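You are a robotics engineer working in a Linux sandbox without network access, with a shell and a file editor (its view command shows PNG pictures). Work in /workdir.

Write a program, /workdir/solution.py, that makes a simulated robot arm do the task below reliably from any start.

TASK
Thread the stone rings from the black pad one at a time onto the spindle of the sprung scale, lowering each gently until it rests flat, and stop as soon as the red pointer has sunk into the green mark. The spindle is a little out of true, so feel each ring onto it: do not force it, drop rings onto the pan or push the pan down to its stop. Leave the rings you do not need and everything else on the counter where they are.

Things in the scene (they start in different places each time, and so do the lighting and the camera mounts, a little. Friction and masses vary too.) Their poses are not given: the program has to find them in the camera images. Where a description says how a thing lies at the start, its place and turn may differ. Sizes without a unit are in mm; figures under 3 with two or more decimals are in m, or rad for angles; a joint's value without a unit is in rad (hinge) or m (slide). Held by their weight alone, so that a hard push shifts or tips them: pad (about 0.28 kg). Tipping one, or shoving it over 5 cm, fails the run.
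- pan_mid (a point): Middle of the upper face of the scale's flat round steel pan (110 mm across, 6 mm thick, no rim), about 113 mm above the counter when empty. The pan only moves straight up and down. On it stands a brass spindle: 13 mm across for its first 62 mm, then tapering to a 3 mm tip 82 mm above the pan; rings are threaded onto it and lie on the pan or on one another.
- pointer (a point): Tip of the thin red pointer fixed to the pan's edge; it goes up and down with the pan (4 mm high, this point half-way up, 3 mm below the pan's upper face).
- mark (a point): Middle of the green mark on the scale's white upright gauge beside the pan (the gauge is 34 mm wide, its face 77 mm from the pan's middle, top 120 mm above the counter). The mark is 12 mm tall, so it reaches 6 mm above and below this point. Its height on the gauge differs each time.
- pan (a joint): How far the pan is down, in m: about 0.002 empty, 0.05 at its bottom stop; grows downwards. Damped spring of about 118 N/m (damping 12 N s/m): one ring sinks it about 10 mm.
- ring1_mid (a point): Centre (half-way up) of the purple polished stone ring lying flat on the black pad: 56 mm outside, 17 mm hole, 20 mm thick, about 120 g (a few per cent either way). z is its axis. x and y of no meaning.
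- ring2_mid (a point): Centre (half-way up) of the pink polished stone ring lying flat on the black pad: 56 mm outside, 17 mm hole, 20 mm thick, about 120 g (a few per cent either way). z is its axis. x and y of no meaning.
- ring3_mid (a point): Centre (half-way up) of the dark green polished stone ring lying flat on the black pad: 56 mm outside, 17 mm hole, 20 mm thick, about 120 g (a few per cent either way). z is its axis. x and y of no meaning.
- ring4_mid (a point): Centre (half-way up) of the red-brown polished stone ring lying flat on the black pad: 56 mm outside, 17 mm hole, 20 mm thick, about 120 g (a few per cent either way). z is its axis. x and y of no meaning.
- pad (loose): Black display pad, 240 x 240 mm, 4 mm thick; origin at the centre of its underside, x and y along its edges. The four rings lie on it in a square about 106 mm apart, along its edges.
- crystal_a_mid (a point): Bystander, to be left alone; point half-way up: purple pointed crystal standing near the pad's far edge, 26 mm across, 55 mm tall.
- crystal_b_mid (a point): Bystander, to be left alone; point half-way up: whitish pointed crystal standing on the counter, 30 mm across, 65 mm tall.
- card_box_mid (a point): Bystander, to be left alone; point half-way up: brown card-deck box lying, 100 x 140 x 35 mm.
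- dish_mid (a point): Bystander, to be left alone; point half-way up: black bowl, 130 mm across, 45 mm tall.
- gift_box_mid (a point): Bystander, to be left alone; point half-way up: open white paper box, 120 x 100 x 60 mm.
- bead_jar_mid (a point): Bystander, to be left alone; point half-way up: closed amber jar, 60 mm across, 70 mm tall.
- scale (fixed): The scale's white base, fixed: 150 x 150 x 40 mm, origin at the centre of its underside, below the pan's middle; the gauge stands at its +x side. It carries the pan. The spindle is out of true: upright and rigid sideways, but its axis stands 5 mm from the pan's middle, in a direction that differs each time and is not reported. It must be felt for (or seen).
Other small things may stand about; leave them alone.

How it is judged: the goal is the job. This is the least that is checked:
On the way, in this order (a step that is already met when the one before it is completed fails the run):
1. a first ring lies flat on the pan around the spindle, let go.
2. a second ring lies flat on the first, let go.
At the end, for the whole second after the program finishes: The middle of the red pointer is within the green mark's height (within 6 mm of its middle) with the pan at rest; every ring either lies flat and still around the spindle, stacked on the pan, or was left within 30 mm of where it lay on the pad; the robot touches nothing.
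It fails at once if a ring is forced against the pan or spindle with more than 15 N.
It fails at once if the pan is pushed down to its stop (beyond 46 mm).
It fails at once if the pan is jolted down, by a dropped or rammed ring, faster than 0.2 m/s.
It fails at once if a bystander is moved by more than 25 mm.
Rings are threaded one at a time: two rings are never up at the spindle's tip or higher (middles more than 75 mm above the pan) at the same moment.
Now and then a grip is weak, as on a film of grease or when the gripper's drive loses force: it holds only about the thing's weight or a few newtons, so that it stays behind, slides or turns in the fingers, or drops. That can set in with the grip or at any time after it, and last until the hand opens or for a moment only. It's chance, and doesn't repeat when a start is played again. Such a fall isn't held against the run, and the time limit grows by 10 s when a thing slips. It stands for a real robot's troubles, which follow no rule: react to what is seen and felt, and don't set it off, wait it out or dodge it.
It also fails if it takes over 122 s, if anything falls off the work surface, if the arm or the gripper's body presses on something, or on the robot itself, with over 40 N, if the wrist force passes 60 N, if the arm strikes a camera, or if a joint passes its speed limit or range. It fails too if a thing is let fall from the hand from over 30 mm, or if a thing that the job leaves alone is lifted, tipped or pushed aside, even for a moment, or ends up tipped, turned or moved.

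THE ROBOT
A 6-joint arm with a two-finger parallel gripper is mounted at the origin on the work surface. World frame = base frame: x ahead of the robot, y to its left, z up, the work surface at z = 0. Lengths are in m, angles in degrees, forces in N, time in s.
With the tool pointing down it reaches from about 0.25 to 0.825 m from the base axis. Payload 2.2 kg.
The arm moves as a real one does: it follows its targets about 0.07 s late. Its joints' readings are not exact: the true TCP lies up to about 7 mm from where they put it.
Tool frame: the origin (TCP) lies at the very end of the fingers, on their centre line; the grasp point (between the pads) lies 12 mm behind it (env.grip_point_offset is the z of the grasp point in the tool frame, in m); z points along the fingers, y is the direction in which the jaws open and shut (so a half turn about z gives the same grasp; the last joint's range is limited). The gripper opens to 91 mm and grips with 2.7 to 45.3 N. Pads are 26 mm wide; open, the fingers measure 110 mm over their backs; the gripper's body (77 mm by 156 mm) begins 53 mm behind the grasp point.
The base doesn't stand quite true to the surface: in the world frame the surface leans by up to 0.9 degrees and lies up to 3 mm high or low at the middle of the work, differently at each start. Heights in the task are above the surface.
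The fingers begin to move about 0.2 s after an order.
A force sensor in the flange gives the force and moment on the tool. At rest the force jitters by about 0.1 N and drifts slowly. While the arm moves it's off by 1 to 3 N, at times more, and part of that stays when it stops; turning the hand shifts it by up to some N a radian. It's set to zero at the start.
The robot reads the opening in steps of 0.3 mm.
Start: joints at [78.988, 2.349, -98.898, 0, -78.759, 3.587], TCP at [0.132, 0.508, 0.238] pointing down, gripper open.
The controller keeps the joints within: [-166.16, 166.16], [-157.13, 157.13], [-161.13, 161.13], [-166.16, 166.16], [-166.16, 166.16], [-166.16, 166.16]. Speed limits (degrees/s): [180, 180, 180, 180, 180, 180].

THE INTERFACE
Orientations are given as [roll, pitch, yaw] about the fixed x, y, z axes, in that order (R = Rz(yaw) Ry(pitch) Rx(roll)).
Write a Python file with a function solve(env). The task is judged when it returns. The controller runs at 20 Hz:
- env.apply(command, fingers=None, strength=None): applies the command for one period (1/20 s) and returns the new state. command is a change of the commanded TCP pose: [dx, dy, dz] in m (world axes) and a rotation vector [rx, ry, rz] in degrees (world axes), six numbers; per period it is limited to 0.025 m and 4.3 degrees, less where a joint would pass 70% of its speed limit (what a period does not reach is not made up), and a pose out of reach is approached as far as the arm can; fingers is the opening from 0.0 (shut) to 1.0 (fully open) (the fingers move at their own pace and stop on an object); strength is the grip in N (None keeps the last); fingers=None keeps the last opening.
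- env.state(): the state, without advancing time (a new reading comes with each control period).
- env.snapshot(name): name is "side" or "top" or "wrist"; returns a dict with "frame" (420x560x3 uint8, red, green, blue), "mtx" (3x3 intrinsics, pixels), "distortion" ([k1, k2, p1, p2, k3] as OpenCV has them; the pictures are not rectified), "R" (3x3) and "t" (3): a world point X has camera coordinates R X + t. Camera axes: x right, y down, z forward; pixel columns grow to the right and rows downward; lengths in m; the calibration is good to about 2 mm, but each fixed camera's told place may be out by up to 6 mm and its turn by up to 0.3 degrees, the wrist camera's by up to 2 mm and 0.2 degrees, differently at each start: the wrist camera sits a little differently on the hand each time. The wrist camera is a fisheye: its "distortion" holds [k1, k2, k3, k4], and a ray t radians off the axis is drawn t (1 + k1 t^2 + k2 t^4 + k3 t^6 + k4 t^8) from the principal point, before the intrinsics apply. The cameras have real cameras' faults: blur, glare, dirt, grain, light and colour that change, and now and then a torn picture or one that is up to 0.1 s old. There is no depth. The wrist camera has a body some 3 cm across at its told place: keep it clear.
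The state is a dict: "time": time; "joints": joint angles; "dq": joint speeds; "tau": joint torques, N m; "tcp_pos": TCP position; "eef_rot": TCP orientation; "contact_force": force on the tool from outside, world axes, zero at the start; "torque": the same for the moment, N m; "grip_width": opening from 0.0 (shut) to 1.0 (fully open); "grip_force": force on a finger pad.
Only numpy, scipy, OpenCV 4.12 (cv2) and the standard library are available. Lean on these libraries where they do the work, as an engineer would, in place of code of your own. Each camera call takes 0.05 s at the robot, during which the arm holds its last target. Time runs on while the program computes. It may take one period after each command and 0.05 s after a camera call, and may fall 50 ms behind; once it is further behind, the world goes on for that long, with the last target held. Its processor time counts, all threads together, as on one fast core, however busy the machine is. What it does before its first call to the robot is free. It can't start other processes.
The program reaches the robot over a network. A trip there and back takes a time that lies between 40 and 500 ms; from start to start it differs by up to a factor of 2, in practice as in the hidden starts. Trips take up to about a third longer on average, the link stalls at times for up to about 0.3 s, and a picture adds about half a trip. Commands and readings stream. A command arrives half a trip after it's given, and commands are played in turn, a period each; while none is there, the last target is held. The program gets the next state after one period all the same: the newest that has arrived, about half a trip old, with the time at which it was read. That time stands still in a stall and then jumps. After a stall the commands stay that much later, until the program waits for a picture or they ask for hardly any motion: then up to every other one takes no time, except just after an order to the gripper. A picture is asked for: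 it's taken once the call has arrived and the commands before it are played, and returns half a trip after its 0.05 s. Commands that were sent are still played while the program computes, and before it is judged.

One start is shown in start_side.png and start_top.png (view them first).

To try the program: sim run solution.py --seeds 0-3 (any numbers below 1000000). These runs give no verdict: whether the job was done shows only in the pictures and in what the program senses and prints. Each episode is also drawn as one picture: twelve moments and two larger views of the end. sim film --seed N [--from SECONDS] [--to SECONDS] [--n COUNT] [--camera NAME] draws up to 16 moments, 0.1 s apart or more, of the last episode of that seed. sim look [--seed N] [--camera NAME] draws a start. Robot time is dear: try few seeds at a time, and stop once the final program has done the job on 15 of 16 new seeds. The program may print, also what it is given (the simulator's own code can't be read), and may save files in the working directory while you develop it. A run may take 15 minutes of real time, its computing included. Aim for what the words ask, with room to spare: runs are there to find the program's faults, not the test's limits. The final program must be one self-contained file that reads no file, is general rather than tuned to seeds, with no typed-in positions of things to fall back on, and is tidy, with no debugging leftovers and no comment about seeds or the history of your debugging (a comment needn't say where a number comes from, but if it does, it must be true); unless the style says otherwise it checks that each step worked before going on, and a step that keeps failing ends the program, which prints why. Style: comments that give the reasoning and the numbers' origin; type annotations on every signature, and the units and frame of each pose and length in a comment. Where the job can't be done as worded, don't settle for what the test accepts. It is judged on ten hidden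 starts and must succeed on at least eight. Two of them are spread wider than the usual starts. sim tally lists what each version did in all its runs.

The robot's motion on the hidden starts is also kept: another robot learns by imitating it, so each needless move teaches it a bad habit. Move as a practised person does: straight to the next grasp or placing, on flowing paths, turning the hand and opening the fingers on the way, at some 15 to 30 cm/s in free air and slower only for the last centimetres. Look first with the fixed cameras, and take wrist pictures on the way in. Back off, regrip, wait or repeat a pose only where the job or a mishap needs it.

View /workdir/start_side.png

View /workdir/start_top.png

```bash
cd /workdir; ls -la; sim --help; sim run --help; sim look --help; sim film --help; python3 -V; nproc
```

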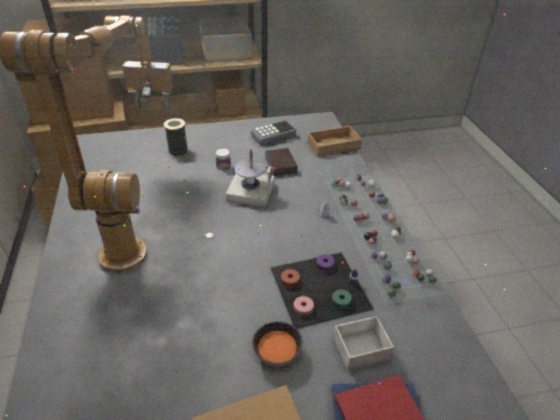

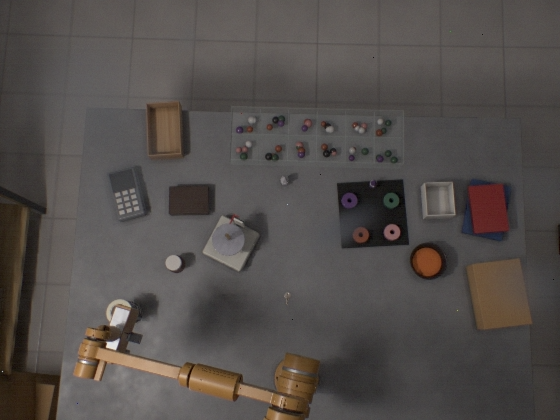

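```text
total 584
drwxr-xr-x  3 agent agent   4096 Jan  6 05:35 .
drwxr-xr-x 23 root  root    4096 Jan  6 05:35 ..
drwxr-xr-x  2 agent agent   4096 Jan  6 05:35 pics
-rw-r--r--  1 agent agent 292608 Jan  1  1970 start_side.png
-rw-r--r--  1 agent agent 289111 Jan  1  1970 start_top.png
usage: sim [-h] {run,look,film,tally} ...

positional arguments:
  {run,look,film,tally}

options:
  -h, --help            show this help message and exit
usage: sim run [-h] [--seeds SEEDS] [--film] program

positional arguments:
  program

options:
  -h, --help     show this help message and exit
  --seeds SEEDS
  --film
usage: sim look [-h] [--seed SEED] [--camera CAMERA]

options:
  -h, --help       show this help message and exit
  --seed SEED
  --camera CAMERA
usage: sim film [-h] [--seed SEED] [--from START] [--to STOP] [--n N]
                [--camera CAMERA]

options:
  -h, --help       show this help message and exit
  --seed SEED
  --from START
  --to STOP
  --n N
  --camera CAMERA
Python 3.13.15
4
```

```bash
cd /workdir; mkdir -p data; for s in 1 2 3; do sim look --seed $s; done; sim look --seed 1 --camera wrist; ls pics
cat > probe0.py <<'E'
import numpy as np, cv2, pickle, time
def solve(env):
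    np.set_printoptions(precision=4,suppress=True)
    s=env.state(); print(s); print(env.grip_point_offset, [a for a in dir(env) if not a.startswith('_')])
    out={'state':s}
    for n in ['top','side','wrist']:
        d=env.snapshot(n); out[n]=d; print(n,{k:v for k,v in d.items() if k!='frame'}, env.state()['time'])
    pickle.dump(out,open('data/start_%d.pkl'%(time.time()*1000),'wb'))
E
sim run probe0.py --seeds 0-1; ls data
```

```text
picture: /workdir/pics/look_1.png
picture: /workdir/pics/look_2.png
picture: /workdir/pics/look_3.png
picture: /workdir/pics/look_4.png
look_1.png
look_2.png
look_3.png
look_4.png
seed 0: ran (2.64 s)
  peaks (forces smoothed over 0.04 s; joint_speed as a share of its limit): {'wrist_N': 0.03, 'joint_speed': 0.0}
  printed:
    {'time': 0.0, 'joints': array([ 78.9878,   2.3857, -98.9523,   0.0075, -78.7578,   3.586 ]), 'dq': array([ 0.0815, -0.0487, -0.1716, -0.0774, -0.1643, -0.0042]), 'tau': array([  0.0052, -13.9975,  17.1685,  -0.4723,  -0.0526,   0.0104]), 'tcp_pos': array([0.1322, 0.5077, 0.2376]), 'eef_rot': array([-179.9986,    0.0961,   75.4003]), 'contact_force': array([0., 0., 0.]), 'torque': array([-0.0001, -0.0008,  0.0005]), 'grip_force': 0.0, 'grip_width': 1.0000438020148925}
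    -0.0115 ['PlanningError', 'apply', 'grip_point_offset', 'snapshot', 'state']
    top {'mtx': array([[579.425 ,   0.    , 294.9875],
           [  0.    , 579.425 , 224.9   ],
           [  0.    ,   0.    ,   1.    ]]), 'distortion': array([0.0486, 0.    , 0.    , 0.    , 0.    ]), 'R': array([[-0.0073, -0.9999, -0.0082],
           [-0.9841,  0.0086, -0.1776],
           [ 0.1776,  0.0067, -0.9841]]), 't': array([-0.0012,  0.5174,  1.9594])} 0.2667
    side {'mtx': array([[464.2925,   0.    , 279.5   ],
           [  0.    , 464.2925, 209.5   ],
           [  0.    ,   0.    ,   1.    ]]), 'distortion': array([0., 0., 0., 0., 0.]), 'R': array([[ 0.9785, -0.2064,  0.0043],
           [-0.1262, -0.6143, -0.7789],
           [ 0.1634,  0.7616, -0.6271]]), 't': array([-0.4997,  0.136 ,  1.4604])} 0.7583
    wrist {'mtx': array([[366.8875,   0.    , 279.5   ],
           [  0.    , 366.625 , 209.5   ],
           [  0.    ,   0.    ,   1.    ]]), 'distortion': array([-0.012,  0.   ,  0.   ,  0.   ]), 'R': array([[ 0.9677, -0.2521,  0.0011],
           [-0.2443, -0.9368,  0.2504],
           [-0.0621, -0.2426, -0.9681]]), 't': array([0.0128, 0.4755, 0.5249])} 1.175
seed 1: ran (2.37 s)
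  peaks (forces smoothed over 0.04 s; joint_speed as a share of its limit): {'wrist_N': 0.01, 'joint_speed': 0.0}
  printed:
    {'time': 0.0, 'joints': array([ 78.9888,   2.3855, -98.953 ,   0.0075, -78.7581,   3.5869]), 'dq': array([-0.0256,  0.0354, -0.1474, -0.0012,  0.2002,  0.1476]), 'tau': array([ -0.1521, -13.8277,  12.76  ,  -0.4867,  -0.0042,   0.024 ]), 'tcp_pos': array([0.1322, 0.5077, 0.2376]), 'eef_rot': array([-179.9987,    0.0969,   75.4005]), 'contact_force': array([0., 0., 0.]), 'torque': array([0.0095, 0.0063, 0.0036]), 'grip_force': 0.0, 'grip_width': 1.0000438020148925}
    -0.0115 ['PlanningError', 'apply', 'grip_point_offset', 'snapshot', 'state']
    top {'mtx': array([[579.425 ,   0.    , 294.9875],
           [  0.    , 579.425 , 224.9   ],
           [  0.    ,   0.    ,   1.    ]]), 'distortion': array([0.0486, 0.    , 0.    , 0.    , 0.    ]), 'R': array([[-0.0199, -0.9998, -0.0052],
           [-0.9852,  0.0205, -0.17  ],
           [ 0.1701,  0.0017, -0.9854]]), 't': array([0.0241, 0.5131, 1.9842])} 0.2417
    side {'mtx': array([[464.2925,   0.    , 279.5   ],
           [  0.    , 464.2925, 209.5   ],
           [  0.    ,   0.    ,   1.    ]]), 'distortion': array([0., 0., 0., 0., 0.]), 'R': array([[ 0.9728, -0.2292, -0.0338],
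           [-0.1729, -0.6212, -0.7643],
           [ 0.1542,  0.7494, -0.644 ]]), 't': array([-0.4907,  0.1615,  1.4625])} 0.5917
    wrist {'mtx': array([[366.8875,   0.    , 279.5   ],
           [  0.    , 366.625 , 209.5   ],
           [  0.    ,   0.    ,   1.    ]]), 'distortion': array([-0.012,  0.   ,  0.   ,  0.   ]), 'R': array([[ 0.9677, -0.252 ,  0.0011],
           [-0.2443, -0.9368,  0.2504],
           [-0.0621, -0.2426, -0.9681]]), 't': array([0.0128, 0.4755, 0.5249])} 0.975
2 run
start_1799213769712.pkl
start_1799213770368.pkl
```

View /workdir/pics/look_1.png

View /workdir/pics/look_2.png

View /workdir/pics/look_3.png

View /workdir/pics/look_4.png

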